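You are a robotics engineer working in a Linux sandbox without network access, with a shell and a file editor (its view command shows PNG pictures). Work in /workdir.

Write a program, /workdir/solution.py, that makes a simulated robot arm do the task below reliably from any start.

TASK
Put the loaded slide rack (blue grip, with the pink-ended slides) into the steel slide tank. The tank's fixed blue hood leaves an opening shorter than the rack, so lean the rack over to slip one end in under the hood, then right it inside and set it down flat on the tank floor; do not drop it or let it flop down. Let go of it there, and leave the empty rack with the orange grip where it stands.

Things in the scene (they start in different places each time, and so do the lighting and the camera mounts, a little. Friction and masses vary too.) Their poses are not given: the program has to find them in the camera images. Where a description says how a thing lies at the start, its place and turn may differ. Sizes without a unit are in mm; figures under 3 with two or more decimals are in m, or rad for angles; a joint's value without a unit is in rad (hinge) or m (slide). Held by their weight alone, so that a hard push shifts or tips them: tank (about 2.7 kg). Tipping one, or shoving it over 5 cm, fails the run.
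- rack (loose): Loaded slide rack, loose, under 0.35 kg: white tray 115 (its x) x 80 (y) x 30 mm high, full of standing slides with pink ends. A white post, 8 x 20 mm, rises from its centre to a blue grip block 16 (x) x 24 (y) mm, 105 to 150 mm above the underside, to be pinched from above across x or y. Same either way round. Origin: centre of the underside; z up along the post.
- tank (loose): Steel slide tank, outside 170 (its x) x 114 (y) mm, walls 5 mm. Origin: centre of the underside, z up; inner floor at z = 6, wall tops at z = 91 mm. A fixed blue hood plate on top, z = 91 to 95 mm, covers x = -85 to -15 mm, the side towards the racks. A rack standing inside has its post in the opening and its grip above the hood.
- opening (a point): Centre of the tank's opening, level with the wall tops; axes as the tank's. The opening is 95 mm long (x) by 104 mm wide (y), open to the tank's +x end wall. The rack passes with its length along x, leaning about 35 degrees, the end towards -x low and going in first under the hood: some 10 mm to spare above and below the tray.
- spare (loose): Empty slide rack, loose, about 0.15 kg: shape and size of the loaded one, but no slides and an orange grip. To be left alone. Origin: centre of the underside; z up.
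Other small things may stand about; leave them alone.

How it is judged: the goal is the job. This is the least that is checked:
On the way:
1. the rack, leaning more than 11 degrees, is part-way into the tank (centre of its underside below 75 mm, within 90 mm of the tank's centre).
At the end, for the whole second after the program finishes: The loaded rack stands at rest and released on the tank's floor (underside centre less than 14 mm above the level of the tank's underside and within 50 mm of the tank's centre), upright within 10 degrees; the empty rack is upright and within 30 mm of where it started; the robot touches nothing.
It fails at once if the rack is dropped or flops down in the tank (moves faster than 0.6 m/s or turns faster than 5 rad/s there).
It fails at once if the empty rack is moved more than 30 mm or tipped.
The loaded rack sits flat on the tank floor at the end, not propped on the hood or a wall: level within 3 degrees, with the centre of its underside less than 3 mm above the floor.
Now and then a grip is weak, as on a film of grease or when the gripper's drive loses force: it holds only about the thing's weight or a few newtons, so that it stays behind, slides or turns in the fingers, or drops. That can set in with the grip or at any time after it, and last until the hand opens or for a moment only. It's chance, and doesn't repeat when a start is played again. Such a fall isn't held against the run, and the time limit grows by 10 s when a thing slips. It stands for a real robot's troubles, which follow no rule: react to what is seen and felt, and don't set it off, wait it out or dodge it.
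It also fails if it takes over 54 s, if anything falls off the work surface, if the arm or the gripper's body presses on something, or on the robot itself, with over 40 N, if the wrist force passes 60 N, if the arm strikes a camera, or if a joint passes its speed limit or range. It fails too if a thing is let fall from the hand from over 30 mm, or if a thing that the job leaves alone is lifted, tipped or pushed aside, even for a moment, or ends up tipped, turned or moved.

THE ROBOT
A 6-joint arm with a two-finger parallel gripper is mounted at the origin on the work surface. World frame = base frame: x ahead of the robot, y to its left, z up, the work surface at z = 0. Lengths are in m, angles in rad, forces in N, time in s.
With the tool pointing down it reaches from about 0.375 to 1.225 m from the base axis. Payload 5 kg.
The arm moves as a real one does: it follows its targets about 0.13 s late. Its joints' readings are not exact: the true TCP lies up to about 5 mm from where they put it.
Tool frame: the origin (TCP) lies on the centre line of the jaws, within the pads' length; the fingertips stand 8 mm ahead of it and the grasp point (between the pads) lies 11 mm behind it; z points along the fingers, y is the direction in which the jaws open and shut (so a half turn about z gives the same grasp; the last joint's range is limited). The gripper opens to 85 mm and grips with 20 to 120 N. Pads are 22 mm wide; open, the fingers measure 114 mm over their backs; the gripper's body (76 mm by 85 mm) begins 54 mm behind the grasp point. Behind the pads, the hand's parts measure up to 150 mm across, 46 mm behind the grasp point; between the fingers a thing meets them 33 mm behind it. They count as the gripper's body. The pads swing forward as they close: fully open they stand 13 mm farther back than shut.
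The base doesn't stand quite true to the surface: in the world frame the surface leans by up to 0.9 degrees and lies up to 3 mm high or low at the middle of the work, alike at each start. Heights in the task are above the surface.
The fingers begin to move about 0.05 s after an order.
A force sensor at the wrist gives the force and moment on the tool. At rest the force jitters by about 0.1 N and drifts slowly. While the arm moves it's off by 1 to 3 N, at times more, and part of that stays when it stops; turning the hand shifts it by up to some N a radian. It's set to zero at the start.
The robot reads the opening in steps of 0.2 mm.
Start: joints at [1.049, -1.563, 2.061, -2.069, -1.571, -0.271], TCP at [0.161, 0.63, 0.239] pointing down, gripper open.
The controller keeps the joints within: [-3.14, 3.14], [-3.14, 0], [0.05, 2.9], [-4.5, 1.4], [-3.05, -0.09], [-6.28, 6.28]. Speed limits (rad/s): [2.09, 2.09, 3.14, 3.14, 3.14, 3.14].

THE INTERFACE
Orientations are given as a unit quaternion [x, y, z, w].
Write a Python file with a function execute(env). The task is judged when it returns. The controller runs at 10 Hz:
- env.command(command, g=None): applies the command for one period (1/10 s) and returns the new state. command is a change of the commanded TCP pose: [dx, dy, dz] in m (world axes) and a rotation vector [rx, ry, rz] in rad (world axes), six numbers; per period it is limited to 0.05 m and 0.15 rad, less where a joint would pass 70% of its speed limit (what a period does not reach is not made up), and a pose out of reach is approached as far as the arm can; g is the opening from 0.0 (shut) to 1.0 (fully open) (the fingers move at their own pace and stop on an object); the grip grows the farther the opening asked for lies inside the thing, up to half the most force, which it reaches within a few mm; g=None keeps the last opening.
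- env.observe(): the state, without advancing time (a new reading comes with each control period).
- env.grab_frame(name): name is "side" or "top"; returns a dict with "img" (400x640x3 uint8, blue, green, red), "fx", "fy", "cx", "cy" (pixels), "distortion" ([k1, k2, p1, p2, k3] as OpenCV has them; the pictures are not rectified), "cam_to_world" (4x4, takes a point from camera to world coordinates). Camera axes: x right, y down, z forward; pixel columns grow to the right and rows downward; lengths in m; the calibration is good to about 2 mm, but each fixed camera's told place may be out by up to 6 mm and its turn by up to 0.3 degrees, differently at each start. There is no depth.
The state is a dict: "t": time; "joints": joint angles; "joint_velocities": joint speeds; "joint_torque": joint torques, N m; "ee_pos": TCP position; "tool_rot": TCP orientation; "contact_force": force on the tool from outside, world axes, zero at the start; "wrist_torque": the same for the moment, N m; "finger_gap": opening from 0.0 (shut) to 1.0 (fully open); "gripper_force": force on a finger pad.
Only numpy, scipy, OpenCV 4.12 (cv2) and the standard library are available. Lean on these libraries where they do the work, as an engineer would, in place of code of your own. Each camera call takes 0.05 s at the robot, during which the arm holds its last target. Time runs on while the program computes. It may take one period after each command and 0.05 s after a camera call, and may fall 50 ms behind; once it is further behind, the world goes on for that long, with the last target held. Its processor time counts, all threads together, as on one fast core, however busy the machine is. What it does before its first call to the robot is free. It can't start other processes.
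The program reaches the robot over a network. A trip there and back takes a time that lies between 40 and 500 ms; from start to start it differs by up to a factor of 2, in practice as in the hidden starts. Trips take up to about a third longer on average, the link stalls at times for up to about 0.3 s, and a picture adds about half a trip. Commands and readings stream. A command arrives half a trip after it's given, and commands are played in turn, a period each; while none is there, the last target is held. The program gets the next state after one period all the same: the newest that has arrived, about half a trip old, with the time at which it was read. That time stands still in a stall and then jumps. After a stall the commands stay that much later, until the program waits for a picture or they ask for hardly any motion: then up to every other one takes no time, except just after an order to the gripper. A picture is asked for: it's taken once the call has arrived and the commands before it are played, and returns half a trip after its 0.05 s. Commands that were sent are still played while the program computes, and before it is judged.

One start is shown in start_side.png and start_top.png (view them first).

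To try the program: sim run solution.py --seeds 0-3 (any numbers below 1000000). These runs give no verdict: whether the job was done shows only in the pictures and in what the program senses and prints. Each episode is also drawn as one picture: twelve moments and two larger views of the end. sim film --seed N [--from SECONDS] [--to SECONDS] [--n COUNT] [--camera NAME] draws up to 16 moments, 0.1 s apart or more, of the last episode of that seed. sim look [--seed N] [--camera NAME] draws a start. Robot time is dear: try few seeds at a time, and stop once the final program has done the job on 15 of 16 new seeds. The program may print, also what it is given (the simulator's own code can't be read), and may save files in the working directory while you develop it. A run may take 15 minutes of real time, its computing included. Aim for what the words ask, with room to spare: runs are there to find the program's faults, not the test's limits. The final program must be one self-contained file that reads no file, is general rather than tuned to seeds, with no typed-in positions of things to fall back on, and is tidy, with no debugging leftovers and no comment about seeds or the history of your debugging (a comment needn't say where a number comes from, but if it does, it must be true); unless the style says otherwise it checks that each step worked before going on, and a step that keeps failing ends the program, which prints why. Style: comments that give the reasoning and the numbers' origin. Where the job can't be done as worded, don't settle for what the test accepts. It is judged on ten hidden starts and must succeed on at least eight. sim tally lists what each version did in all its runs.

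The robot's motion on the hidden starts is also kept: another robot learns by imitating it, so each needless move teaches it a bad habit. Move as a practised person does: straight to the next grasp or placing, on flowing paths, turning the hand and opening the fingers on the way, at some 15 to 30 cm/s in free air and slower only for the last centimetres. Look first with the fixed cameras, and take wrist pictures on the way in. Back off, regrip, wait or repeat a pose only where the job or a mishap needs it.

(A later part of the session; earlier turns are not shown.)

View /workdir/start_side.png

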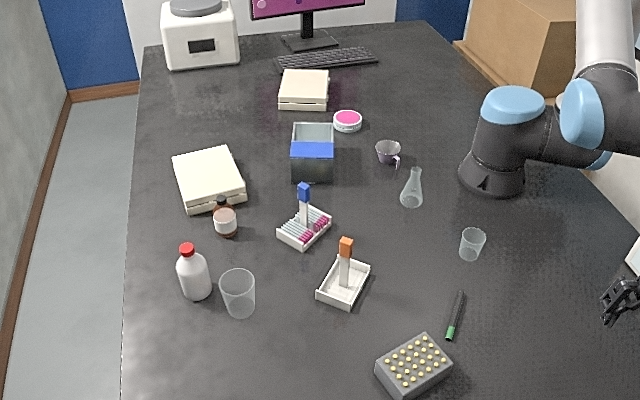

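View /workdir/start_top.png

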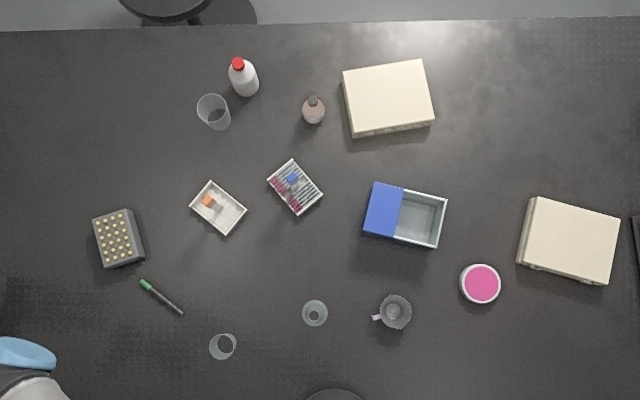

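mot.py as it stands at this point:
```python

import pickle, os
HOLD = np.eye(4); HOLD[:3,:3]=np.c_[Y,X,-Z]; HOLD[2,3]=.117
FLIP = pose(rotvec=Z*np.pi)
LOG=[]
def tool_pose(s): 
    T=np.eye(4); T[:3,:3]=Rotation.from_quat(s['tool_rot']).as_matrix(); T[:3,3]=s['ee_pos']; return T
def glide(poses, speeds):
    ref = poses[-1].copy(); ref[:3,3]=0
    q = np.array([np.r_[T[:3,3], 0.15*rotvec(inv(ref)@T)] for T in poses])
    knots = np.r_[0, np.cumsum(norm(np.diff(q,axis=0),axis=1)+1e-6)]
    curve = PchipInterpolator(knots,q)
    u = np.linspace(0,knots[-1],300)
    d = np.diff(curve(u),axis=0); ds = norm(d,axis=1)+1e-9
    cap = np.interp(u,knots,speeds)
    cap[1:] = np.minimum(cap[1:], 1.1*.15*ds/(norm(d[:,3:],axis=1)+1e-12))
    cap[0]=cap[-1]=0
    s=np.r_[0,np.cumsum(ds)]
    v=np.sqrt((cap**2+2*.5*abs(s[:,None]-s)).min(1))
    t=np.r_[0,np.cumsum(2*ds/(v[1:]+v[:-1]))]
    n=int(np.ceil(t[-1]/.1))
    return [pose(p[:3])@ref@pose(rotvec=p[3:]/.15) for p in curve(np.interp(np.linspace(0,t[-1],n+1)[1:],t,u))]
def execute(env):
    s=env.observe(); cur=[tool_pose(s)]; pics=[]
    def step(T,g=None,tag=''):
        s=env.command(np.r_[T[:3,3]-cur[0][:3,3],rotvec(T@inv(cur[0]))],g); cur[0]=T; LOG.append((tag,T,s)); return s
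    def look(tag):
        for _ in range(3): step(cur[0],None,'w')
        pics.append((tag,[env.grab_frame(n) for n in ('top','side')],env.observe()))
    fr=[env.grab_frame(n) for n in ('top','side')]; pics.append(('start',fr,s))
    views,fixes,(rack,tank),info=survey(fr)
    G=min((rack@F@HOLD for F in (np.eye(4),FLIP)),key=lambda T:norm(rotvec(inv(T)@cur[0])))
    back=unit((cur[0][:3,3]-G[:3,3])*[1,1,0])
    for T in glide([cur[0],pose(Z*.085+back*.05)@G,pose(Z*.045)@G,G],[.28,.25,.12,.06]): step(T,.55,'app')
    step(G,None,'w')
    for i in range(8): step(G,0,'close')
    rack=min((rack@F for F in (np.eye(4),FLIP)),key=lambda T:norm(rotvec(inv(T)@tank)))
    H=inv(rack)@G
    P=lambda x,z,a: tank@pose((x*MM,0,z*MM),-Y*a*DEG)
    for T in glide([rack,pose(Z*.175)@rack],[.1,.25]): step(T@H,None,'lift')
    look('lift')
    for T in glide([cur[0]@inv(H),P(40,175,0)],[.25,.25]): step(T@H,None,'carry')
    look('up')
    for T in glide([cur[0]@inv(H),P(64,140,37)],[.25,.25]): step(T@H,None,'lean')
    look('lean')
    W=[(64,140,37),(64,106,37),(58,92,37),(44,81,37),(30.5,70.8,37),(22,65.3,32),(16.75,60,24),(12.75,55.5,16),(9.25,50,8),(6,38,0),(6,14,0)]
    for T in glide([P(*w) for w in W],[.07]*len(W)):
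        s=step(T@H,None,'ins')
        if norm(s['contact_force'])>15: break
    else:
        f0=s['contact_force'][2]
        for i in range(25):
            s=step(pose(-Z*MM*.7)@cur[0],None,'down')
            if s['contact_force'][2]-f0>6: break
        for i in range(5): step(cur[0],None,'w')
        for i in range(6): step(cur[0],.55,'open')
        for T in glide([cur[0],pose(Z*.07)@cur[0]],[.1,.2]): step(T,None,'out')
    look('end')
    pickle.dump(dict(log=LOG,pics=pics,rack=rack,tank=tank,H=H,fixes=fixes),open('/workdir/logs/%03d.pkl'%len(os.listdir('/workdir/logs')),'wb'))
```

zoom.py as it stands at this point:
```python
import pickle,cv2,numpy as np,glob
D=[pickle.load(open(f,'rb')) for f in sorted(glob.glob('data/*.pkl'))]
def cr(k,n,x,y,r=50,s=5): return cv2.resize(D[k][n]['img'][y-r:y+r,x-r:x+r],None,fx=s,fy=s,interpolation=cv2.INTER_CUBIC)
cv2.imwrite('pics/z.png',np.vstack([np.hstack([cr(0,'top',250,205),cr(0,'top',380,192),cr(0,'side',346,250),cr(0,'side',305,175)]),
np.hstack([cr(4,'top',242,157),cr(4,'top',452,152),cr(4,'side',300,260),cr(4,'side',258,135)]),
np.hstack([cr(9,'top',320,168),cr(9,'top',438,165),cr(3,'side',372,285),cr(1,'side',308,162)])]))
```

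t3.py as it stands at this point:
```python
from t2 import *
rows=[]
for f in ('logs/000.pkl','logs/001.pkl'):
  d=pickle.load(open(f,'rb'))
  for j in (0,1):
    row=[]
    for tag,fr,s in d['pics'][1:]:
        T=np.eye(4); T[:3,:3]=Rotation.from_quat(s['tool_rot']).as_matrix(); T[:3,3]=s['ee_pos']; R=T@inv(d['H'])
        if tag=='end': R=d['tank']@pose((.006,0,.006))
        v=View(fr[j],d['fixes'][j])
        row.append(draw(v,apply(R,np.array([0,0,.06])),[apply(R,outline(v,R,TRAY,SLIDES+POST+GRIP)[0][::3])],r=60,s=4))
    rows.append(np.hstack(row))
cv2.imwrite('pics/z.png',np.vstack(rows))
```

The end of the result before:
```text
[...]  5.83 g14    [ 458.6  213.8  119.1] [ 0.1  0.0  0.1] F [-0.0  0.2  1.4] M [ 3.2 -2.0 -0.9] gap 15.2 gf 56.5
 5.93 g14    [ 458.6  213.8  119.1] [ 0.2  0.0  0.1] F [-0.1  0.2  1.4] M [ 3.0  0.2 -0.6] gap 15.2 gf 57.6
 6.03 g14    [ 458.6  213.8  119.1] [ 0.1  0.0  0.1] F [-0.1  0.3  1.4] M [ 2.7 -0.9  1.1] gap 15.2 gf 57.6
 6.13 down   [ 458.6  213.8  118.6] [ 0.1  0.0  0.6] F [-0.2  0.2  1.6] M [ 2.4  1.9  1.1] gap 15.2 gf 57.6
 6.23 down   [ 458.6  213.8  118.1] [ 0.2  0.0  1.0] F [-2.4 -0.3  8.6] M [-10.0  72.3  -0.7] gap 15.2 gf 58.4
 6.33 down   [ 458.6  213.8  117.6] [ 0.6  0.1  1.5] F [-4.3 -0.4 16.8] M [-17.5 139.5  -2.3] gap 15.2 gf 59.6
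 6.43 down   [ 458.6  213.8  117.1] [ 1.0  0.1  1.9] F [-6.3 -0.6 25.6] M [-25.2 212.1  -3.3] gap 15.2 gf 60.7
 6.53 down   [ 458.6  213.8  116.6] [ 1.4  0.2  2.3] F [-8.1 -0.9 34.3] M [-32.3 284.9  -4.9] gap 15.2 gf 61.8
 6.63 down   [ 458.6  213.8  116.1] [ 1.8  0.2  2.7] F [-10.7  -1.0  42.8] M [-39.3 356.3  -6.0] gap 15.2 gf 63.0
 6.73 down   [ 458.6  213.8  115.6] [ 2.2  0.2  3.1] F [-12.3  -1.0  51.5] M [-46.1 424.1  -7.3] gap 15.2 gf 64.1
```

```bash
cd /workdir; cat > solution.py <<'E'
"""Put the loaded slide rack into the hooded tank.

1. Both fixed cameras find the rack and the tank; the same fit makes the two cameras agree.
2. The grip block is pinched across the rack's x, so the pads bear the lean with their faces and not by friction.
3. Leaning over the opening, the rack is looked at once more. Seeing it with the cameras that saw the tank cancels
   the errors of their mounts and of the arm's joints, which together can exceed the 10 mm to spare.
4. The rack slides in under the hood, is righted, is lowered until the floor is felt, and is let go.
After a mishap the rack is found again, however it lies, and the job goes on from there.

Poses are 4x4 matrices; lengths are in m and angles in rad unless multiplied by MM or DEG.
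"""
import itertools

import cv2
import numpy as np
from numpy.linalg import inv, norm
from scipy.interpolate import PchipInterpolator
from scipy.optimize import least_squares
from scipy.spatial.transform import Rotation

MM = 1e-3
DEG = np.pi / 180
X, Y, Z = np.eye(3)


class Mishap(Exception):
    """A step did not work."""


# ---------------------------------------------------------------- geometry

def pose(xyz=(0, 0, 0), turn=(0, 0, 0)):
    T = np.eye(4)
    T[:3, :3] = cv2.Rodrigues(np.array(turn, float))[0]
    T[:3, 3] = xyz
    return T


def apply(T, pts):
    return pts @ T[:3, :3].T + T[:3, 3]


def rotvec(T):
    return Rotation.from_matrix(T[:3, :3]).as_rotvec()


def unit(v):
    return v / np.maximum(norm(v, axis=-1, keepdims=True), 1e-12)


def tilt(T):
    return np.arccos(np.clip(T[2, 2], -1, 1))


def nearer_way_round(T, like):
    """T or its half turn about z, whichever is turned less from `like`: rack and hand are the same either way."""
    return min((T, T @ pose(turn=np.pi * Z)), key=lambda A: norm(rotvec(inv(like) @ A)))


def box(x0, x1, y0, y1, z0, z1):
    return np.array([[x0, y0, z0], [x1, y1, z1]]) * MM


def grid(*axes):
    return np.array(list(itertools.product(*axes)), float)


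# Sizes are the task's. The tray's thin end walls and lower side walls are estimated from the pictures.
GRIP = [box(-8, 8, -12, 12, 105, 150)]
POST = [box(-4, 4, -10, 10, 0, 105)]
TRAY = [box(-57.5, -54, -40, 40, 0, 30), box(54, 57.5, -40, 40, 0, 30), box(-57.5, 57.5, -40, 40, 0, 18)]
SLIDES = [box(-54, 54, -38, 38, 0, 30)]
HOOD = [box(-85, -15, -57, 57, 91, 95)]
TANK = HOOD + [box(-85, -80, -57, 57, 0, 91), box(80, 85, -57, 57, 0, 91),
               box(-85, 85, -57, -52, 0, 91), box(-85, 85, 52, 57, 0, 91)]
HAND = [box(-13, 13, -25, 25, -35, 8), box(-20, 20, -70, 70, -110, -35), box(-48, 48, -48, 48, -300, -65)]
TRAY_CORNERS = grid((-57.5, 57.5), (-40, 40), (0, 30)) * MM
GRIP_CENTRE = GRIP[0].mean(0)
FLOOR = 6 * MM

# What is matched in the pictures: boxes, the rest of the same thing, picture channel, and how many pixels the blur
# moves the edge outward (about the median misfit over a dozen starts).
GRIP_EDGES = (GRIP, [], "blue", 0.1)
TRAY_EDGES = (TRAY, SLIDES + POST + GRIP, "light", 0.25)
HOOD_EDGES = (HOOD, [], "blue", 0.5)
RACK_EDGES = (GRIP_EDGES, TRAY_EDGES)


# ---------------------------------------------------------------- pictures

class View:
    """One picture with its camera; `fix` corrects the camera's told pose."""

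    def __init__(self, frame, fix):
        self.K = np.array([[frame["fx"], 0, frame["cx"]], [0, frame["fy"], frame["cy"]], [0, 0, 1]])
        self.distortion = np.asarray(frame["distortion"], float)
        self.T = np.asarray(frame["cam_to_world"]) @ fix
        self.img = frame["img"]
        b, g, r = cv2.split(self.img.astype(np.float32))
        self.channels = {"blue": b - (g + r) / 2, "pink": r - g, "light": 0.114 * b + 0.587 * g + 0.299 * r}

    def project(self, pts):
        local = apply(inv(self.T), pts.reshape(-1, 3))
        px = cv2.projectPoints(local, np.zeros(3), np.zeros(3), self.K, self.distortion)[0]
        return px.reshape(pts.shape[:-1] + (2,))

    def jacobian(self, point):
        """Pixels per metre of a small shift from `point` (3x2)."""
        return (self.project(point + np.eye(3) * MM) - self.project(point)) / MM

    def rays(self, px):
        flat = cv2.undistortPoints(np.reshape(px, (-1, 1, 2)).astype(float), self.K, self.distortion)[:, 0]
        return unit(np.c_[flat, np.ones(len(flat))] @ self.T[:3, :3].T)

    def on_level(self, px, z):
        rays = self.rays(px)
        return self.T[:3, 3] + rays * (z - self.T[2, 3]) / rays[:, 2:]

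    def blue_patches(self):
        """Contours of the hood's and grip's blue (hue about 112); the arm's pale caps fall outside."""
        hsv = cv2.cvtColor(self.img, cv2.COLOR_BGR2HSV)
        mask = cv2.inRange(hsv, (106, 75, 45), (122, 255, 255)) & cv2.inRange(self.channels["blue"], 22, 255)
        contours = cv2.findContours(mask, cv2.RETR_EXTERNAL, cv2.CHAIN_APPROX_NONE)[0]
        return [c[:, 0].astype(float) for c in contours if cv2.contourArea(c) > 8]


def sample(image, px):
    return cv2.remap(image, px.astype(np.float32), None, cv2.INTER_CUBIC, borderMode=cv2.BORDER_REPLICATE)


def blocked(eye, pts, boxes, T, beyond):
    """Which sight lines from `eye` meet one of the boxes (at pose T) before they are `beyond` their point."""
    start = apply(inv(T), eye)
    lines = apply(inv(T), pts) - start
    crossings = (np.array(boxes)[:, :, None] - start) / (unit(lines) + 1e-12)
    enter, leave = crossings.min(1).max(-1), crossings.max(1).min(-1)
    return ((enter < leave) & (enter < norm(lines, axis=1) + beyond)).any(0)


class Outline:
    """Points every 3 mm along the silhouette of a part at pose T, less those hidden by (boxes, pose) `screens`."""

    def __init__(self, view, T, part, screens=()):
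        boxes, rest, channel, self.blur = part
        self.view, self.image = view, view.channels[channel]
        eye = view.T[:3, 3]
        local_eye = apply(inv(T), eye)
        pts, outward = [], []
        for b, k, si, sj in itertools.product(boxes, range(3), (0, 1), (0, 1)):
            i, j = (k + 1) % 3, (k + 2) % 3
            count = int((b[1, k] - b[0, k]) / (3 * MM))
            # An edge is on a box's silhouette if just one of its two faces is turned to the eye.
            if count < 3 or ((local_eye[i] > b[si, i]) == si) == ((local_eye[j] > b[sj, j]) == sj):
                continue
            edge = np.empty((count, 3))
            edge[:, k] = np.linspace(b[0, k] + 3 * MM, b[1, k] - 3 * MM, count)
            edge[:, i], edge[:, j] = b[si, i], b[sj, j]
            across = unit(np.cross(edge[0] - local_eye, np.eye(3)[k]))
            pts.append(edge)
            outward.append(np.tile(across * np.sign(across @ (edge[0] - b.mean(0))), (count, 1)))
        pts, outward = np.vstack(pts), np.vstack(outward)
        keep = ~blocked(eye, apply(T, pts + 0.7 * MM * outward), boxes + rest, T, 1.0)
        for screen, S in screens:
            keep &= ~blocked(eye, apply(T, pts), screen, S, -2 * MM)
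        px = view.project(apply(T, pts))
        normals = unit(view.project(apply(T, pts + MM * outward)) - px)
        self.pts, self.px, self.normals = pts[keep], px[keep], normals[keep]

    def __len__(self):
        return len(self.pts)

    def contrast(self, shifts):
        """Summed fall in the channel across the outline, for each shift in pixels.

        It is clipped so that many fair edges count for more than a few glaring ones.
        """
        px = self.px + shifts[:, None]
        fall = sample(self.image, px - 0.8 * self.normals) - sample(self.image, px + 1.2 * self.normals)
        return np.clip(fall, -15, 45).sum(1)

    def match(self, reach):
        """Find the picture's edge within `reach` pixels of each point, as a plane through the camera's centre."""
        steps = np.arange(-reach - 0.75, reach + 0.76, 0.25)
        profile = sample(self.image, self.px[:, None] + self.normals[:, None] * steps[:, None])
        fall, steps = profile[:, :-4] - profile[:, 4:], steps[2:-2]
        k = 1 + (fall * np.exp(-0.5 * (steps / reach) ** 2))[:, 1:-1].argmax(1)
        before, peak, after = (fall[np.arange(len(k)), k + i] for i in (-1, 0, 1))
        shift = steps[k] + 0.25 * np.clip((before - after) / np.minimum(2 * (before - 2 * peak + after), -1e-6), -2, 2)
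        edge = self.px + self.normals * (shift[:, None] - self.blur)
        across = self.view.rays(edge + self.normals) - self.view.rays(edge)
        planes = across / (across ** 2).sum(1, keepdims=True) @ self.view.T[:3, :3]
        found = (peak > 10) & (abs(shift) < reach)
        self.found, self.planes = self.pts[found], planes[found]
        return self

    def misfit(self, T, camera):
        """Distances in pixels of the matched points, at pose T, from their edges."""
        return (unit(apply(inv(camera) @ T, self.found)) * self.planes).sum(1)


def solve(misfits, start, reach):
    """Fit parameters, each in units of its expected spread, to edges; far edges count little (Cauchy loss)."""
    scale = reach / 4

    def residuals(q):
        e = np.concatenate(misfits(q))
        return np.r_[np.sign(e) * scale * np.sqrt(np.log1p((e / scale) ** 2)), q]

    return least_squares(residuals, start, method="lm", x_scale=1.0, xtol=1e-3, ftol=1e-3).x


def refine(views, T, parts, spread, screens=(), reaches=(2.5, 1.5)):
    """Fit a pose to the edges near it. Returns it and the share of each view's outline that lies on an edge.

    `spread` is how far it may be expected to shift and turn, in its own axes.
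    """
    def moved(q):
        return T @ pose(*(q * spread).reshape(2, 3))

    q = np.zeros(6)
    for reach in reaches:
        lines = [Outline(view, moved(q), part, screens) for view in views for part in parts]
        lines = [line.match(reach) for line in lines if len(line)]
        if not lines:
            return T, np.zeros(len(views))
        q = solve(lambda q: [line.misfit(moved(q), line.view.T) for line in lines], q, reach)
    counts = np.zeros((len(views), 2))
    for line in lines:
        counts[views.index(line.view)] += (abs(line.misfit(moved(q), line.view.T)) < 0.7).sum(), len(line)
    return moved(q), counts[:, 0] / np.maximum(counts[:, 1], 1)


def search(views, poses, shifts, parts, screens=(), cost=0):
    """The pose with the most contrast, less `cost`, among the given ones moved by `shifts` in their own axes."""
    scores = np.zeros((len(poses), len(shifts))) - cost
    for score, T in zip(scores, poses):
        for view in views:
            # Many shifts look alike from one camera, so each whole-pixel shift is scored only once.
            px = np.round(shifts @ T[:3, :3].T @ view.jacobian(apply(T, parts[-1][0][-1].mean(0))))
            px, back = np.unique(px @ (1, 1j), return_inverse=True)
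            for part in parts:
                line = Outline(view, T, part, screens)
                if len(line):
                    score += line.contrast(np.c_[px.real, px.imag])[back]
    i, j = np.unravel_index(scores.argmax(), scores.shape)
    return poses[i] @ pose(shifts[j])


def find_hood(top):
    """Pose of the blue patch in the top picture that is nearest the hood in size; its x may be either way."""
    rects = [cv2.minAreaRect(top.on_level(c, HOOD[0][1, 2])[:, :2].astype(np.float32)) for c in top.blue_patches()]
    errors = [norm(np.sort(size) - np.ptp(HOOD[0], axis=0)[:2]) for _, size, _ in rects]
    if not rects or min(errors) > 30 * MM:
        raise Mishap("the tank's hood is not to be seen")
    centre, size, angle = rects[np.argmin(errors)]
    return pose((*centre, 0), Z * (angle + 90 * (size[0] > size[1])) * DEG)


def find_grips(views):
    """Places where small blue patches of the two pictures coincide, with the distance between their rays."""
    centres = [[(c.min(0) + c.max(0)) / 2 for c in view.blue_patches() if np.ptp(c, axis=0).max() < 40]
               for view in views]
    a, b = (view.T[:3, 3] for view in views)
    grips = []
    for pair in itertools.product(*centres):
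        u, w = (view.rays(px)[0] for view, px in zip(views, pair))
        s, t = np.linalg.lstsq(np.c_[u, -w], b - a, rcond=None)[0]
        grips.append((a + s * u, norm(a + s * u - b - t * w)))
    return grips


class Eyes:
    """The two fixed cameras, and what they have shown of the scene."""

    def __init__(self, env):
        self.env = env
        self.fixes = [np.eye(4), np.eye(4)]
        self.tank = None

    def look(self):
        return [View(self.env.grab_frame(name), fix) for name, fix in zip(("top", "side"), self.fixes)]

    def survey(self):
        """Find the tank and the standing rack, fitting the surface and the cameras' corrections along with them."""
        views = self.look()
        top = views[0]
        grips = [(miss + abs(p[2] - GRIP_CENTRE[2]), p) for p, miss in find_grips(views)]
        if not grips or min(g[0] for g in grips) > 45 * MM:
            raise Mishap("the rack's blue grip is not to be seen")
        foot = top.on_level(top.project(min(grips, key=lambda g: g[0])[1]), GRIP_CENTRE[2])[0] * (1, 1, 0)
        turns = [pose(foot, Z * a * DEG) for a in range(0, 180, 6)]
        near = np.arange(-6, 7, 2) * MM
        rack = search([top], turns, grid(near, near, [0]), [TRAY_EDGES])
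        hood = find_hood(top)
        if apply(inv(hood), foot)[0] > 0:  # the hood is on the side towards the racks
            hood = hood @ pose(turn=np.pi * Z)
        tank = hood @ pose(-HOOD[0].mean(0) * X)

        # Spreads are about half the task's limits: cameras 6 mm and 0.3 degrees, surface 3 mm and 0.9 degrees.
        spread = np.r_[([3 * MM] * 3 + [0.13 * DEG] * 3) * 2, 2 * MM, 0.45 * DEG, 0.45 * DEG, [0.05, 0.05, 0.3] * 2]
        told = [view.T for view in views]
        middle = (rack[:3, 3] + tank[:3, 3]) / 2

        def unpack(q):
            q = q * spread
            surface = pose(middle + Z * q[12], (*q[13:15], 0)) @ pose(-middle)
            things = [surface @ T @ pose((x, y, 0), Z * a) for T, (x, y, a) in ((rack, q[15:18]), (tank, q[18:]))]
            return [T @ pose(*p.reshape(2, 3)) for T, p in zip(told, (q[:6], q[6:12]))], things

        def misfits(q):
            cameras, things = unpack(q)
            return [line.misfit(things[k], cameras[i]) for i, k, line in lines]

        q = np.zeros(len(spread))
        cameras, things = unpack(q)
        # The first round is wide, as the cameras still disagree; it takes only blue edges, which have no look-alikes.
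        blue = [(0, GRIP_EDGES), (1, HOOD_EDGES)]
        for reach, parts in ((7, blue), (2.5, blue + [(0, TRAY_EDGES)]), (1.5, blue + [(0, TRAY_EDGES)])):
            lines = [(i, k, Outline(view, things[k], part).match(reach))
                     for i, view in enumerate(views) for k, part in parts]
            q = solve(misfits, q, reach)
            cameras, things = unpack(q)
            for view, camera in zip(views, cameras):
                view.T = camera
        for thing, name in enumerate(("rack", "tank")):
            fits = [(abs(e) < 0.7).sum() / len(line) for e, (_, k, line) in zip(misfits(q), lines) if k == thing]
            if np.mean(fits) < 0.45:
                raise Mishap(f"the {name}'s outline does not fit the pictures")
        self.fixes = [inv(T) @ camera for T, camera in zip(told, cameras)]
        self.first_views = views
        rack, self.tank = things
        return rack

    def rack_in_hand(self, expected, hand):
        """The held rack's pose. The pads fix its x; it may have slid along the post or swung about x."""
        views = self.look()
        screens = [(HAND, hand)]
        swings = np.arange(-16, 17, 4) * DEG
        poses = [expected @ pose(GRIP_CENTRE, X * a) @ pose(-GRIP_CENTRE) for a in swings]
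        shifts = grid(range(-8, 9, 2), range(-14, 15, 2), range(-36, 11, 2)) * MM
        # Without clear evidence the rack is taken to be where the hand put it.
        cost = 100 * ((shifts[:, :2] / (5 * MM, 8 * MM)) ** 2).sum(1) + 30 * abs(shifts[:, 2]) / MM
        rough = search(views, poses, shifts, [TRAY_EDGES], screens, cost + 600 * (swings[:, None] != 0))
        spread = np.r_[[3 * MM] * 3, 0.7 * DEG, 0.2 * DEG, 0.2 * DEG]
        rack, support = refine(views, rough, [TRAY_EDGES], spread, screens)
        if support.max() < 0.3:
            raise Mishap("the rack is not seen in the hand")
        return rack


# ---------------------------------------------------------------- motion

PERIOD = 0.1
FAST, NEAR, TIGHT = 0.28, 0.12, 0.07  # m/s: in free air, close to things, in the tank
ACCELERATION = 0.5
TURN_RATE = 1.1  # rad/s, under the controller's 0.15 rad a period
RADIUS = 0.15  # turns count as travel at this radius, the rack's height
STROKE = 85 * MM
OPEN = 48 * MM  # 16 mm either side of the grip block


def glide(poses, speeds):
    """One pose per period along a smooth curve through `poses`, from rest to rest, within `speeds` at each of them."""
    frame = pose(turn=rotvec(poses[-1]))
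    points = np.array([np.r_[T[:3, 3], RADIUS * rotvec(inv(frame) @ T)] for T in poses])
    knots = np.r_[0, np.cumsum(norm(np.diff(points, axis=0), axis=1) + 1e-6)]
    curve = PchipInterpolator(knots, points)  # never overshoots between the points
    u = np.linspace(0, knots[-1], 300)
    steps = np.diff(curve(u), axis=0)
    lengths = norm(steps, axis=1) + 1e-9
    limit = np.interp(u, knots, speeds)
    limit[1:] = np.minimum(limit[1:], TURN_RATE * RADIUS * lengths / (norm(steps[:, 3:], axis=1) + 1e-12))
    limit[[0, -1]] = 0
    along = np.r_[0, np.cumsum(lengths)]
    speed = np.sqrt((limit ** 2 + 2 * ACCELERATION * abs(along[:, None] - along)).min(1))
    times = np.r_[0, np.cumsum(2 * lengths / (speed[1:] + speed[:-1]))]
    ticks = np.linspace(0, times[-1], int(times[-1] / PERIOD) + 2)[1:]
    return [pose(p[:3]) @ frame @ pose(turn=p[3:] / RADIUS) for p in curve(np.interp(ticks, times, u))]


class Arm:
    """Keeps the commanded pose, and watches the grip and the wrist force."""

    def __init__(self, env):
        self.env = env
        self.state = env.observe()
        self.target = self.measured
        self.held = None  # the rack's pose in the tool frame while it is held

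    @property
    def measured(self):
        return pose(self.state["ee_pos"], Rotation.from_quat(self.state["tool_rot"]).as_rotvec())

    @property
    def force(self):
        return np.asarray(self.state["contact_force"])

    @property
    def gap(self):
        return self.state["finger_gap"] * STROKE

    @property
    def rack(self):
        return self.target @ self.held

    def step(self, T=None, opening=None):
        T = self.target if T is None else T
        change = np.r_[T[:3, 3] - self.target[:3, 3], rotvec(T @ inv(self.target))]
        self.state = self.env.command(change, None if opening is None else opening / STROKE)
        self.target = T
        if self.held is not None and self.gap < 11 * MM:
            raise Mishap("the rack slipped out of the fingers")

    def move(self, poses, speeds, opening=None):
        """Take the held rack, or else the tool, through the poses; stop on meeting something."""
        load = np.eye(4) if self.held is None else self.held
        before = self.force
        for T in glide([self.target @ load] + poses, speeds[:1] + speeds):
            self.step(T @ inv(load), opening)
            if norm(self.force - before) > 15:
                self.step(self.measured)
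                raise Mishap("the hand or the rack met something")

    def grip(self):
        for _ in range(15):
            gap = self.gap
            self.step(opening=0)
            if self.gap < 30 * MM and abs(self.gap - gap) < 0.5 * MM:
                break
        if self.gap < 11 * MM:
            raise Mishap("the fingers closed on nothing")

    def release(self):
        self.held = None
        for _ in range(15):
            self.step(opening=OPEN)
            if self.gap > 32 * MM:
                return
        raise Mishap("the fingers do not open")

    def touch_down(self, depth):
        """Lower the rack until its weight is taken, by `depth` at most.

        The arm is stiff, 17 N/mm as measured on the surface, so the target never leads the reading by over 1.6 mm:
        however late the readings come, the push stays near 30 N at worst.
        """
        lowest = self.target[2, 3] - depth
        hanging = self.force[2]
        while self.force[2] - hanging < 3.5:
            z = self.target[2, 3]
            if z < lowest:
                raise Mishap("no floor was felt under the rack")
            lead = self.measured[2, 3] - z
            self.step(pose(-Z * np.clip(1.6 * MM - lead, 0, 0.8 * MM)) @ self.target)
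        self.step(pose(Z * (self.measured[2, 3] - self.target[2, 3])) @ self.target)


# ---------------------------------------------------------------- the job

# The tool in the rack's frame: pointing down the post, jaws across x. With the TCP at 117 mm the pads cover most of
# the block, whose top stays 11 mm short of the palm.
PINCH = np.array([[0, 1, 0, 0], [1, 0, 0, 0], [0, 0, -1, 117 * MM], [0, 0, 0, 1]], float)
CARRY_HEIGHT = 0.18  # of the tray's underside: 30 mm over the spare rack's grip

# The way in, as the rack's (x mm, z mm, lean in degrees) in the tank's frame. From a search of the x-z section for
# the most room between rack, hand, hood and end wall; the least is about 10 mm, while the rack is being righted.
HOVER = (64, 150, 37)
WAY_IN = [(64, 130, 37), (64, 106, 37), (58, 92, 37), (44, 81, 37), (30.5, 70.8, 37), (22, 65.3, 32),
          (16.75, 60, 24), (12.75, 55.5, 16), (9.25, 50, 8), (6, 38, 0), (6, 10, 0)]


def in_tank(tank, x, z, lean):
    return tank @ pose((x * MM, 0, z * MM), -Y * lean * DEG)


def pick(arm, rack):
    grasp = nearer_way_round(rack @ PINCH, arm.target)
    above = grasp @ pose(-Z * 0.045)  # fingertips just over the block
    away = (arm.target[:3, 3] - above[:3, 3]) * (1, 1, 0)
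    way = [pose(Z * 0.04 + unit(away) * 0.05) @ above] if norm(away) > 0.08 else []
    arm.move(way + [above, grasp], [FAST] * len(way) + [NEAR, TIGHT], OPEN)
    arm.grip()
    arm.held = inv(grasp) @ rack


def carry(arm, tank):
    """Lift clear of the neighbours, turn on the way over, and lean once past the spare rack."""
    start = nearer_way_round(arm.rack, tank)
    arm.held = inv(arm.target) @ start
    hover = in_tank(tank, *HOVER)
    across = (hover[:3, 3] - start[:3, 3]) * (1, 1, 0)
    leaning = in_tank(tank, 0, 0, 20)
    whole_turn = rotvec(leaning @ inv(start))

    def between(share, height, turned):
        xyz = (start[:3, 3] + share * across) * (1, 1, 0) + Z * height
        return pose(xyz, turned * whole_turn) @ pose(turn=rotvec(start))

    distance = max(norm(across), 0.2)
    way = [between(0, start[2, 3] + 0.09, 0), between(0.045 / distance, CARRY_HEIGHT, 0.2),
           between(1 - 0.09 / distance, CARRY_HEIGHT + 0.015, 1), hover]
    arm.move(way, [0.22, FAST, FAST, NEAR])
    arm.step()


def insert(arm, tank):
    way = [in_tank(tank, *point) for point in WAY_IN]
    arm.move(way, [0.1] * 2 + [TIGHT] * (len(way) - 3) + [0.04])
    arm.touch_down(12 * MM)
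    arm.release()
    arm.move([pose(Z * 0.07) @ arm.target], [0.2])


def execute(env):
    arm, eyes = Arm(env), Eyes(env)
    try:
        rack = eyes.survey()
        pick(arm, rack)
        carry(arm, eyes.tank)
        arm.held = inv(arm.target) @ eyes.rack_in_hand(arm.rack, arm.target)
        insert(arm, eyes.tank)
        eyes.look()
    except Mishap as mishap:
        print("Stopped:", mishap)
        arm.held = None
        for _ in range(8): arm.step()
        eyes.look()
E
cat > harness.py <<'E'


# ---- development harness
import pickle, os, sys, time
_execute = execute
class _Env:
    def __init__(s, env): s.env=env; s.log=[]; s.frames=[]; s.calls=[]; s.arm=None; s.hook=None
    def observe(s): return s.env.observe()
    def grab_frame(s, n):
        f=s.env.grab_frame(n); s.frames.append((n,f,s.env.observe())); return f
    def command(s, c, g=None):
        f=sys._getframe(1); arm=f.f_locals['self']; T=f.f_locals['T']
        while f.f_code.co_name in('step','move'): f=f.f_back
        if s.hook: g=s.hook(s,f.f_code.co_name,g)
        st=s.env.command(c,g); s.log.append((f.f_code.co_name,T,st)); return st
def execute(env):
    e=_Env(env); e.hook=globals().get('HOOK')
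    def wrap(name):
        fn=getattr(Eyes,name)
        def w(self,*a):
            k=len(e.frames); r=None
            try:
                r=fn(self,*a); return r
            finally:
                e.calls.append(dict(name=name,args=a,out=r,k=k,fixes=self.fixes,tank=self.tank))
                if name=='rack_in_hand' and r is not None:
                    D=inv(a[0])@r; print('in hand',(D[:3,3]*1e3).round(1),(rotvec(D)/DEG).round(1))
        setattr(Eyes,name,w)
    for n in dir(Eyes):
        if n[0]!='_' and n!='look': wrap(n)
    try: _execute(e)
    finally:
        name='/workdir/logs/%03d.pkl'%len(os.listdir('/workdir/logs'))
        pickle.dump(dict(log=e.log,frames=e.frames,calls=e.calls),open(name,'wb'))
        hold=[s for t,T,s in e.log if t in('carry','insert') and s['finger_gap']<.3]
        td=[s for t,T,s in e.log if t=='touch_down']
        ins=np.array([s['contact_force'] for t,T,s in e.log if t=='insert' and s['finger_gap']<.3]).reshape(-1,3)
        print(name[-7:],'min grip',round(min([s['gripper_force'] for s in hold]+[99]),1),'touch steps',len(td),'ins dF',norm(ins-ins[:1],axis=1).max().round(1) if len(ins) else None)
E
cat > t4.py <<'E'
from solution import *
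import pickle,glob,time
np.set_printoptions(suppress=True,precision=2,linewidth=200)
class Fake:
    def __init__(s,fr): s.fr=dict(zip(('top','side'),fr))
    def grab_frame(s,n): return s.fr[n]
def draw(v,c,items,r=45,s=5):
    x,y=np.round(v.project(c)).astype(int); im=cv2.copyMakeBorder(v.img,200,200,200,200,0)[y-r+200:y+r+200,x-r+200:x+r+200]
    im=cv2.resize(im,None,fx=s,fy=s,interpolation=cv2.INTER_CUBIC)
    for P in items:
        for p in P: cv2.circle(im,tuple(np.round((p-(x-r,y-r)+.5)*s-.5).astype(int)),1,(0,255,0),-1)
    return im
if __name__=='__main__':
  for f in sorted(glob.glob('data/*.pkl')):
    d=pickle.load(open(f,'rb')); e=Eyes(Fake([d['top'],d['side']])); t=time.process_time(); r=e.survey()
    print(round(time.process_time()-t,2),r[:3,3]*1e3,rotvec(r)/DEG,e.tank[:3,3]*1e3)
  for f in ('logs/000.pkl','logs/001.pkl'):
    d=pickle.load(open(f,'rb')); tag,fr,s=d['pics'][3]; e=Eyes(Fake(fr)); e.fixes=d['fixes']
    T=pose(s['ee_pos'],Rotation.from_quat(s['tool_rot']).as_rotvec()); R=T@inv(d['H'])
    for dz in (0,10,25):
        t=time.process_time(); D=inv(R)@e.rack_in_hand(R@pose(Z*dz*MM),T); print(round(time.process_time()-t,2),D[:3,3]*1e3,rotvec(D)/DEG)
E
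OMP_NUM_THREADS=1 python3 t4.py
```

```text
0.25 [498.12 186.3    2.72] [  0.48   0.06 140.62] [ 522.98 -110.22    2.14]
0.27 [443.6  198.3    0.47] [  1.08   0.68 171.02] [ 481.63 -163.89    2.49]
0.27 [457.5  213.93   1.36] [-0.07  0.23 -4.99] [ 515.82 -131.84    1.51]
0.22 [484.02 304.8   -0.01] [ -0.02   0.36 146.71] [ 581.17 -206.08    2.22]
0.26 [593.55 208.51   0.43] [-0.13  0.29 60.94] [ 605.22 -285.88    2.5 ]
0.23 [491.49 -47.45   3.01] [ 0.13  0.36 65.47] [ 554.33 -245.21    2.9 ]
0.27 [662.03  56.26   0.34] [  0.19   0.59 120.88] [ 449.38 -296.92    3.84]
0.23 [484.82 193.29   0.52] [  0.26   0.52 147.87] [ 442.1  -280.54    3.39]
0.24 [596.17 149.06   0.58] [  0.21   0.75 143.69] [ 483.91 -215.53    4.35]
0.28 [601.21  40.81   0.56] [ 0.36  0.26 34.69] [ 603.96 -228.95   -0.7 ]
0.27 [583.87 257.84  -0.33] [ 0.    0.28 95.54] [ 589.34 -276.33    1.37]
0.23 [473.53 204.07   2.17] [  0.19   0.41 150.39] [ 508.92 -209.19    3.92]
0.11 [-0.12 -4.72  6.25] [ 3.46  0.01 -0.08]
0.1 [-0.14 -5.1   6.48] [-0.19  0.01 -0.1 ]
0.1 [ 0.   -5.31  6.93] [-0.17  0.01 -0.1 ]
0.1 [-7.98 -3.78 -0.25] [-3.78  0.    0.05]
0.11 [-7.92 -3.3  -0.21] [-0.25  0.    0.04]
0.1 [-7.95 -3.3  -0.33] [-0.25  0.    0.04]
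```

```bash
cd /workdir; cat > t5.py <<'E'
from t4 import *
rows=[]
for f in ('logs/000.pkl','logs/001.pkl'):
    d=pickle.load(open(f,'rb')); tag,fr,s=d['pics'][3]; e=Eyes(Fake(fr)); e.fixes=d['fixes']
    print([ (F[:3,3]*1e3,rotvec(F)/DEG) for F in e.fixes])
    T=pose(s['ee_pos'],Rotation.from_quat(s['tool_rot']).as_rotvec()); R=T@inv(d['H'])
    r=e.rack_in_hand(R@pose(Z*10*MM),T)
    rows.append(np.hstack([draw(v,r[:3,3]+Z*.02,[Outline(v,r,TRAY_EDGES,[(HAND,T)]).px],r=40,s=9) for v in e.look()]))
cv2.imwrite('pics/z.png',np.vstack(rows))
E
python3 t5.py
```

View /workdir/pics/z.png

```text
[(array([-1.54,  0.51,  5.01]), array([ 0.02, -0.04,  0.04])), (array([-0.17, -0.69,  1.38]), array([ 0.03, -0.03, -0.04]))]
[(array([ 1.31, -0.47,  2.48]), array([0.07, 0.04, 0.01])), (array([1.24, 1.8 , 0.11]), array([-0.1 ,  0.03,  0.01]))]
```

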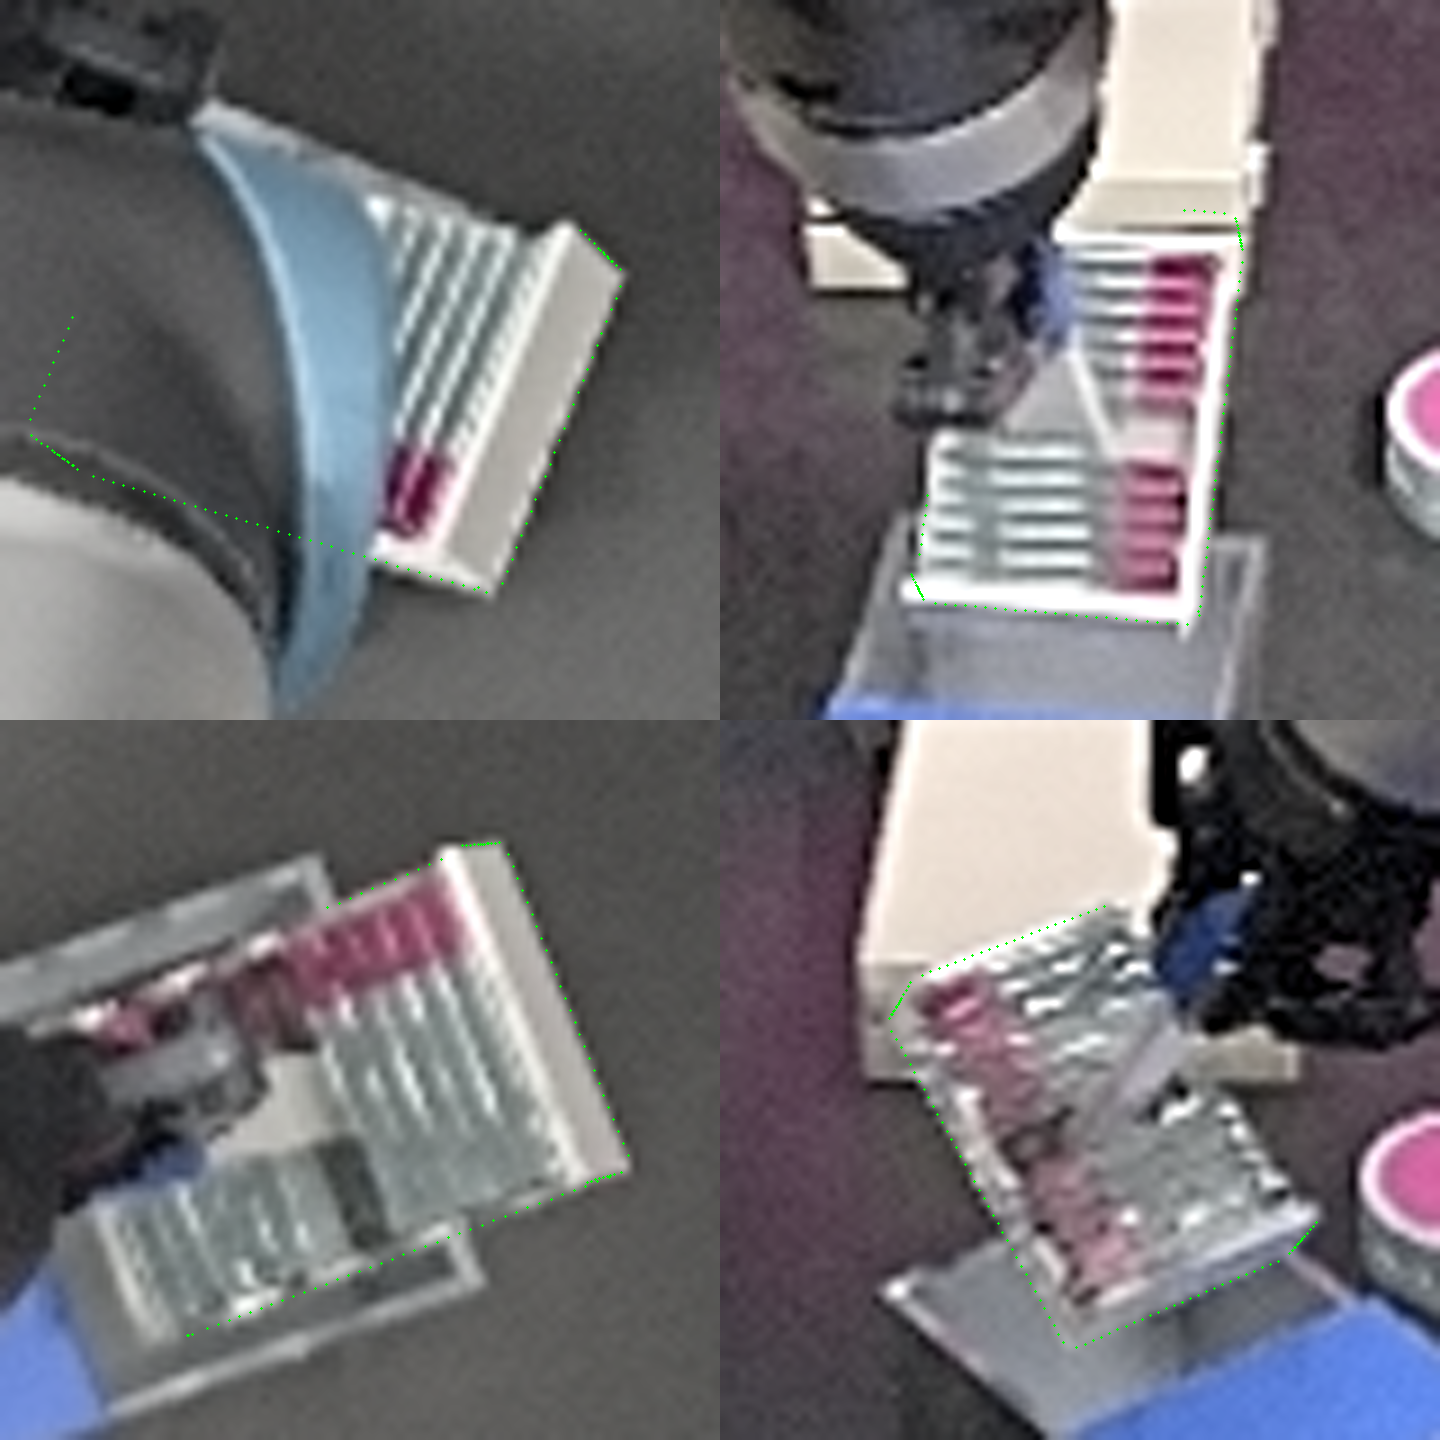

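```bash
cd /workdir; cat > t6.py <<'E'
from t4 import *
acc=[[],[]]
xs=np.arange(-70,70.01,.25); ys=np.arange(-50,50.01,.25)
for f in sorted(glob.glob('data/*.pkl')):
    d=pickle.load(open(f,'rb')); e=Eyes(Fake([d['top'],d['side']])); r=e.survey()
    P=np.stack(np.broadcast_arrays(xs[None],ys[:,None],29.),-1)*MM
    for i,v in enumerate(e.first_views):
        im=sample(v.img.astype(np.float32),v.project(apply(r,P)))
        pk=im[...,2]-im[...,1]
        if pk[:200].mean()>pk[200:].mean(): im=im[::-1,::-1]
        acc[i].append(im)
A=[np.median(a,0) for a in acc]
cv2.imwrite('pics/z.png',np.hstack(A))
for a in A:
    L=a.mean(-1); pk=a[...,2]-a[...,1]
    print('L(x)',L[100:220].mean(0)[::4].round().astype(int).tolist())
    print('pink(x)',pk[290:330].mean(0)[::4].round().astype(int).tolist())
    print('pink(y)',pk[:,100:200].mean(1)[::4].round().astype(int).tolist()[55:])
E
python3 t6.py
```

View /workdir/pics/z.png

```text
L(x) [75, 72, 68, 71, 71, 69, 72, 77, 71, 69, 75, 103, 158, 209, 231, 234, 218, 204, 190, 183, 170, 149, 125, 91, 97, 128, 162, 177, 179, 152, 138, 94, 102, 131, 165, 179, 172, 149, 128, 96, 111, 136, 165, 178, 171, 146, 130, 99, 111, 140, 161, 168, 158, 136, 122, 108, 122, 137, 151, 155, 147, 138, 130, 127, 135, 142, 148, 154, 157, 160, 161, 162, 162, 162, 157, 152, 145, 139, 142, 154, 171, 180, 162, 139, 120, 111, 124, 139, 161, 179, 164, 147, 121, 108, 117, 136, 160, 174, 162, 144, 121, 107, 123, 149, 174, 180, 166, 147, 119, 119, 131, 154, 170, 176, 156, 141, 114, 106, 122, 144, 168, 183, 192, 202, 213, 231, 229, 201, 156, 105, 69, 65, 63, 70, 74, 76, 79, 81, 82, 83, 84]
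pink(x) [1, 1, 1, 2, 2, 2, 2, 2, 3, 3, 3, 5, 8, 11, 12, 18, 25, 28, 30, 31, 33, 34, 36, 38, 39, 35, 38, 37, 40, 39, 40, 40, 39, 36, 41, 42, 43, 41, 44, 39, 39, 37, 39, 43, 39, 39, 36, 35, 35, 37, 40, 41, 37, 36, 32, 26, 29, 32, 29, 27, 25, 23, 18, 15, 13, 11, 10, 10, 9, 9, 7, 2, 0, 0, 2, 7, 11, 9, 15, 19, 17, 17, 20, 25, 16, 15, 13, 29, 32, 32, 30, 33, 30, 29, 30, 37, 40, 37, 35, 40, 34, 32, 36, 39, 41, 39, 41, 43, 38, 34, 37, 40, 42, 41, 41, 41, 39, 31, 32, 33, 30, 29, 24, 20, 18, 12, 9, 8, 6, 6, 3, 2, 2, 2, 2, 2, 1, 1, 1, 1, 1]
pink(y) [-5, -4, -4, -3, -2, -1, 0, 2, 4, 7, 10, 13, 16, 20, 24, 27, 31, 34, 37, 39, 41, 41, 41, 41, 40, 38, 37, 35, 35, 32, 29, 28, 26, 18, 20, 16, 12, 9, 6, 3, 4, 2, 2, 2, 1, 1]
L(x) [103, 102, 101, 100, 98, 97, 95, 89, 85, 95, 113, 146, 186, 232, 251, 253, 243, 229, 220, 212, 199, 182, 163, 145, 141, 157, 187, 205, 208, 194, 169, 148, 149, 165, 190, 201, 201, 189, 164, 143, 143, 166, 191, 201, 204, 190, 167, 148, 156, 174, 193, 205, 202, 187, 164, 150, 157, 168, 179, 185, 188, 180, 171, 165, 166, 168, 171, 172, 173, 171, 170, 168, 172, 175, 175, 169, 158, 150, 155, 171, 196, 204, 202, 182, 163, 160, 164, 174, 196, 209, 199, 183, 157, 153, 158, 172, 197, 207, 201, 176, 149, 147, 157, 174, 201, 211, 201, 176, 154, 151, 159, 175, 199, 213, 204, 177, 150, 143, 147, 161, 188, 201, 206, 218, 240, 254, 254, 239, 207, 168, 139, 122, 111, 111, 109, 107, 105, 104, 104, 105, 107]
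pink(x) [-1, -1, -3, -4, -3, -1, -2, -3, -4, 2, 2, 5, 6, 4, 5, 10, 22, 29, 29, 36, 41, 43, 40, 47, 47, 49, 47, 53, 57, 61, 58, 49, 50, 47, 41, 53, 58, 65, 56, 53, 52, 53, 49, 53, 53, 52, 50, 50, 50, 46, 45, 46, 52, 52, 48, 44, 44, 38, 38, 44, 43, 43, 48, 42, 33, 31, 28, 31, 35, 40, 51, 51, 45, 35, 32, 42, 48, 41, 39, 40, 42, 39, 46, 47, 54, 45, 48, 45, 43, 49, 47, 52, 54, 61, 55, 50, 50, 49, 50, 52, 55, 56, 48, 44, 48, 47, 49, 51, 58, 59, 55, 50, 42, 52, 53, 45, 57, 52, 48, 41, 41, 32, 27, 18, 7, 2, 1, 6, 9, 7, 5, 4, 2, 1, 1, 1, 0, 0, 0, 0, 0]
pink(y) [-4, -3, -2, -1, 1, 1, 3, 5, 7, 10, 13, 17, 22, 28, 35, 41, 44, 48, 50, 51, 50, 52, 54, 55, 57, 55, 53, 48, 46, 43, 40, 38, 34, 27, 25, 20, 15, 12, 10, 10, 7, 5, 7, 5, 4, 4]
[ WARN:0@6.453] global loadsave.cpp:1063 imwrite_ Unsupported depth image for selected encoder is fallbacked to CV_8U.
```

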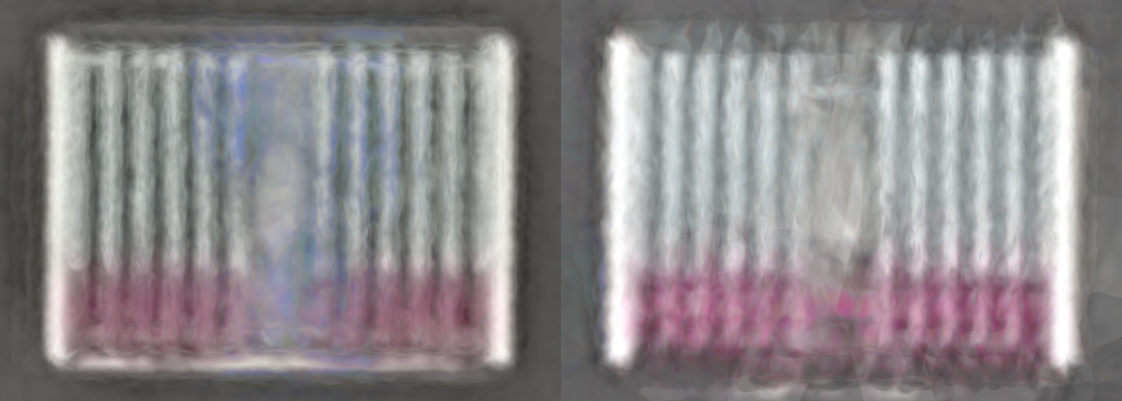

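```bash
cd /workdir; python3 - <<'E'
s=open('solution.py').read()
s=s.replace('''HOOD_EDGES = (HOOD, [], "blue", 0.5)
RACK_EDGES = (GRIP_EDGES, TRAY_EDGES)
''','''HOOD_EDGES = (HOOD, [], "blue", 0.5)
# The end walls' lit tops and the pink band pin the tray down where a shaded face blends with what lies behind.
# The band is modelled on both sides, so which way round the rack is need not be known.
RIM_EDGES = ([box(-57.5, -54, -40, 40, 29.9, 30), box(54, 57.5, -40, 40, 29.9, 30)],
             [box(-54, 54, -40, 40, 29.9, 30)], "light", 0.25)
BAND_EDGES = ([box(-53, 53, 18, 37, 28.9, 29), box(-53, 53, -37, -18, 28.9, 29)], [], "pink", 0.0)
BODY_EDGES = [TRAY_EDGES, RIM_EDGES, BAND_EDGES]
''')
s=s.replace('''        screens = [(HAND, hand)]
        swings = np.arange(-16, 17, 4) * DEG''','''        screens = [(HAND, hand)]
        swings = np.arange(-18, 19, 6) * DEG''')
s=s.replace("rough = search(views, poses, shifts, [TRAY_EDGES], screens, cost + 600","rough = search(views, poses, shifts, BODY_EDGES, screens, cost + 1200")
s=s.replace("refine(views, rough, [TRAY_EDGES], spread","refine(views, rough, BODY_EDGES, spread")
s=s.replace("parts[-1][0][-1].mean(0)","parts[0][0][-1].mean(0)")
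s=s.replace('''        for screen, S in screens:
''','''        for screen, S in [*screens, (TRAY + POST + GRIP if part is not HOOD_EDGES else HOOD, T)]:
''')
s=s.replace("support.max() < 0.3","support.max() < 0.2")
open('solution.py','w').write(s)
E
OMP_NUM_THREADS=1 python3 t4.py | tail -6; cat solution.py harness.py > dev.py; sim run dev.py --seeds 2-9 | grep -v drawn
```

```text
0.19 [ 0.04 -5.47  6.68] [-0.03  0.01 -0.1 ]
0.19 [ 0.05 -5.48  6.77] [-0.05  0.02 -0.11]
0.21 [ 0.15 -5.5   7.07] [-0.03  0.04 -0.12]
0.19 [-7.81 -3.16 -0.27] [-0.02  0.01 -0.05]
0.19 [-7.69 -3.42  0.21] [-0.13  0.01  0.01]
0.19 [-7.73 -3.23  0.11] [-0.13  0.01 -0.03]
seed 2: ran (13.81 s, 0.29 s of it while the program computed)
  peaks (forces smoothed over 0.04 s; joint_speed as a share of its limit): {'wrist_N': 4.52, 'joint_speed': 0.41}
  printed:
    in hand [-8.8 11.3 -2.2] [ 5.5 -0.   0. ]
    003.pkl min grip 59.6 touch steps 3 ins dF 1.5
seed 3: ran (15.43 s, 0.3 s of it while the program computed)
  peaks (forces smoothed over 0.04 s; joint_speed as a share of its limit): {'wrist_N': 10.35, 'joint_speed': 0.4}
  printed:
    in hand [-3.1  3.  -4.7] [ 0.2 -0.   0. ]
    006.pkl min grip 58.6 touch steps 13 ins dF 1.4
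seed 4: ran (14.84 s, 0.27 s of it while the program computed)
  peaks (forces smoothed over 0.04 s; joint_speed as a share of its limit): {'wrist_N': 8.47, 'joint_speed': 0.24}
  printed:
    in hand [-7.8 -5.7 -1.8] [-0.1  0.1 -0. ]
    005.pkl min grip 58.9 touch steps 9 ins dF 2.1
seed 5: ran (14.61 s, 0.28 s of it while the program computed)
  peaks (forces smoothed over 0.04 s; joint_speed as a share of its limit): {'wrist_N': 14.49, 'joint_speed': 0.39}
  printed:
    in hand [-9.   2.  -0.8] [-0.  0.  0.]
    004.pkl min grip 58.5 touch steps 8 ins dF 1.9
seed 6: ran (15.07 s, 0.28 s of it while the program computed)
  peaks (forces smoothed over 0.04 s; joint_speed as a share of its limit): {'wrist_N': 10.67, 'joint_speed': 0.25}
  printed:
    in hand [-7.7 -1.9 -0.1] [0.1 0.  0.1]
    008.pkl min grip 58.9 touch steps 8 ins dF 1.3
seed 7: ran (15.25 s, 0.28 s of it while the program computed)
  peaks (forces smoothed over 0.04 s; joint_speed as a share of its limit): {'wrist_N': 13.92, 'joint_speed': 0.27}
  printed:
    in hand [-5.7  0.7 -1.7] [-0.1  0.  -0. ]
    007.pkl min grip 58.5 touch steps 13 ins dF 2.4
seed 8: ran (16.0 s, 0.29 s of it while the program computed)
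  peaks (forces smoothed over 0.04 s; joint_speed as a share of its limit): {'wrist_N': 15.37, 'joint_speed': 0.29}
  printed:
    in hand [-2.1  1.4 -7.3] [-0.1  0.  -0. ]
    010.pkl min grip 13.8 touch steps 18 ins dF 1.7
seed 9: ran (14.73 s, 0.31 s of it while the program computed)
  peaks (forces smoothed over 0.04 s; joint_speed as a share of its limit): {'wrist_N': 8.48, 'joint_speed': 0.4}
  printed:
    in hand [-11.   12.7  -2.7] [ 0.1 -0.   0. ]
    009.pkl min grip 58.4 touch steps 6 ins dF 1.6
8 run
```

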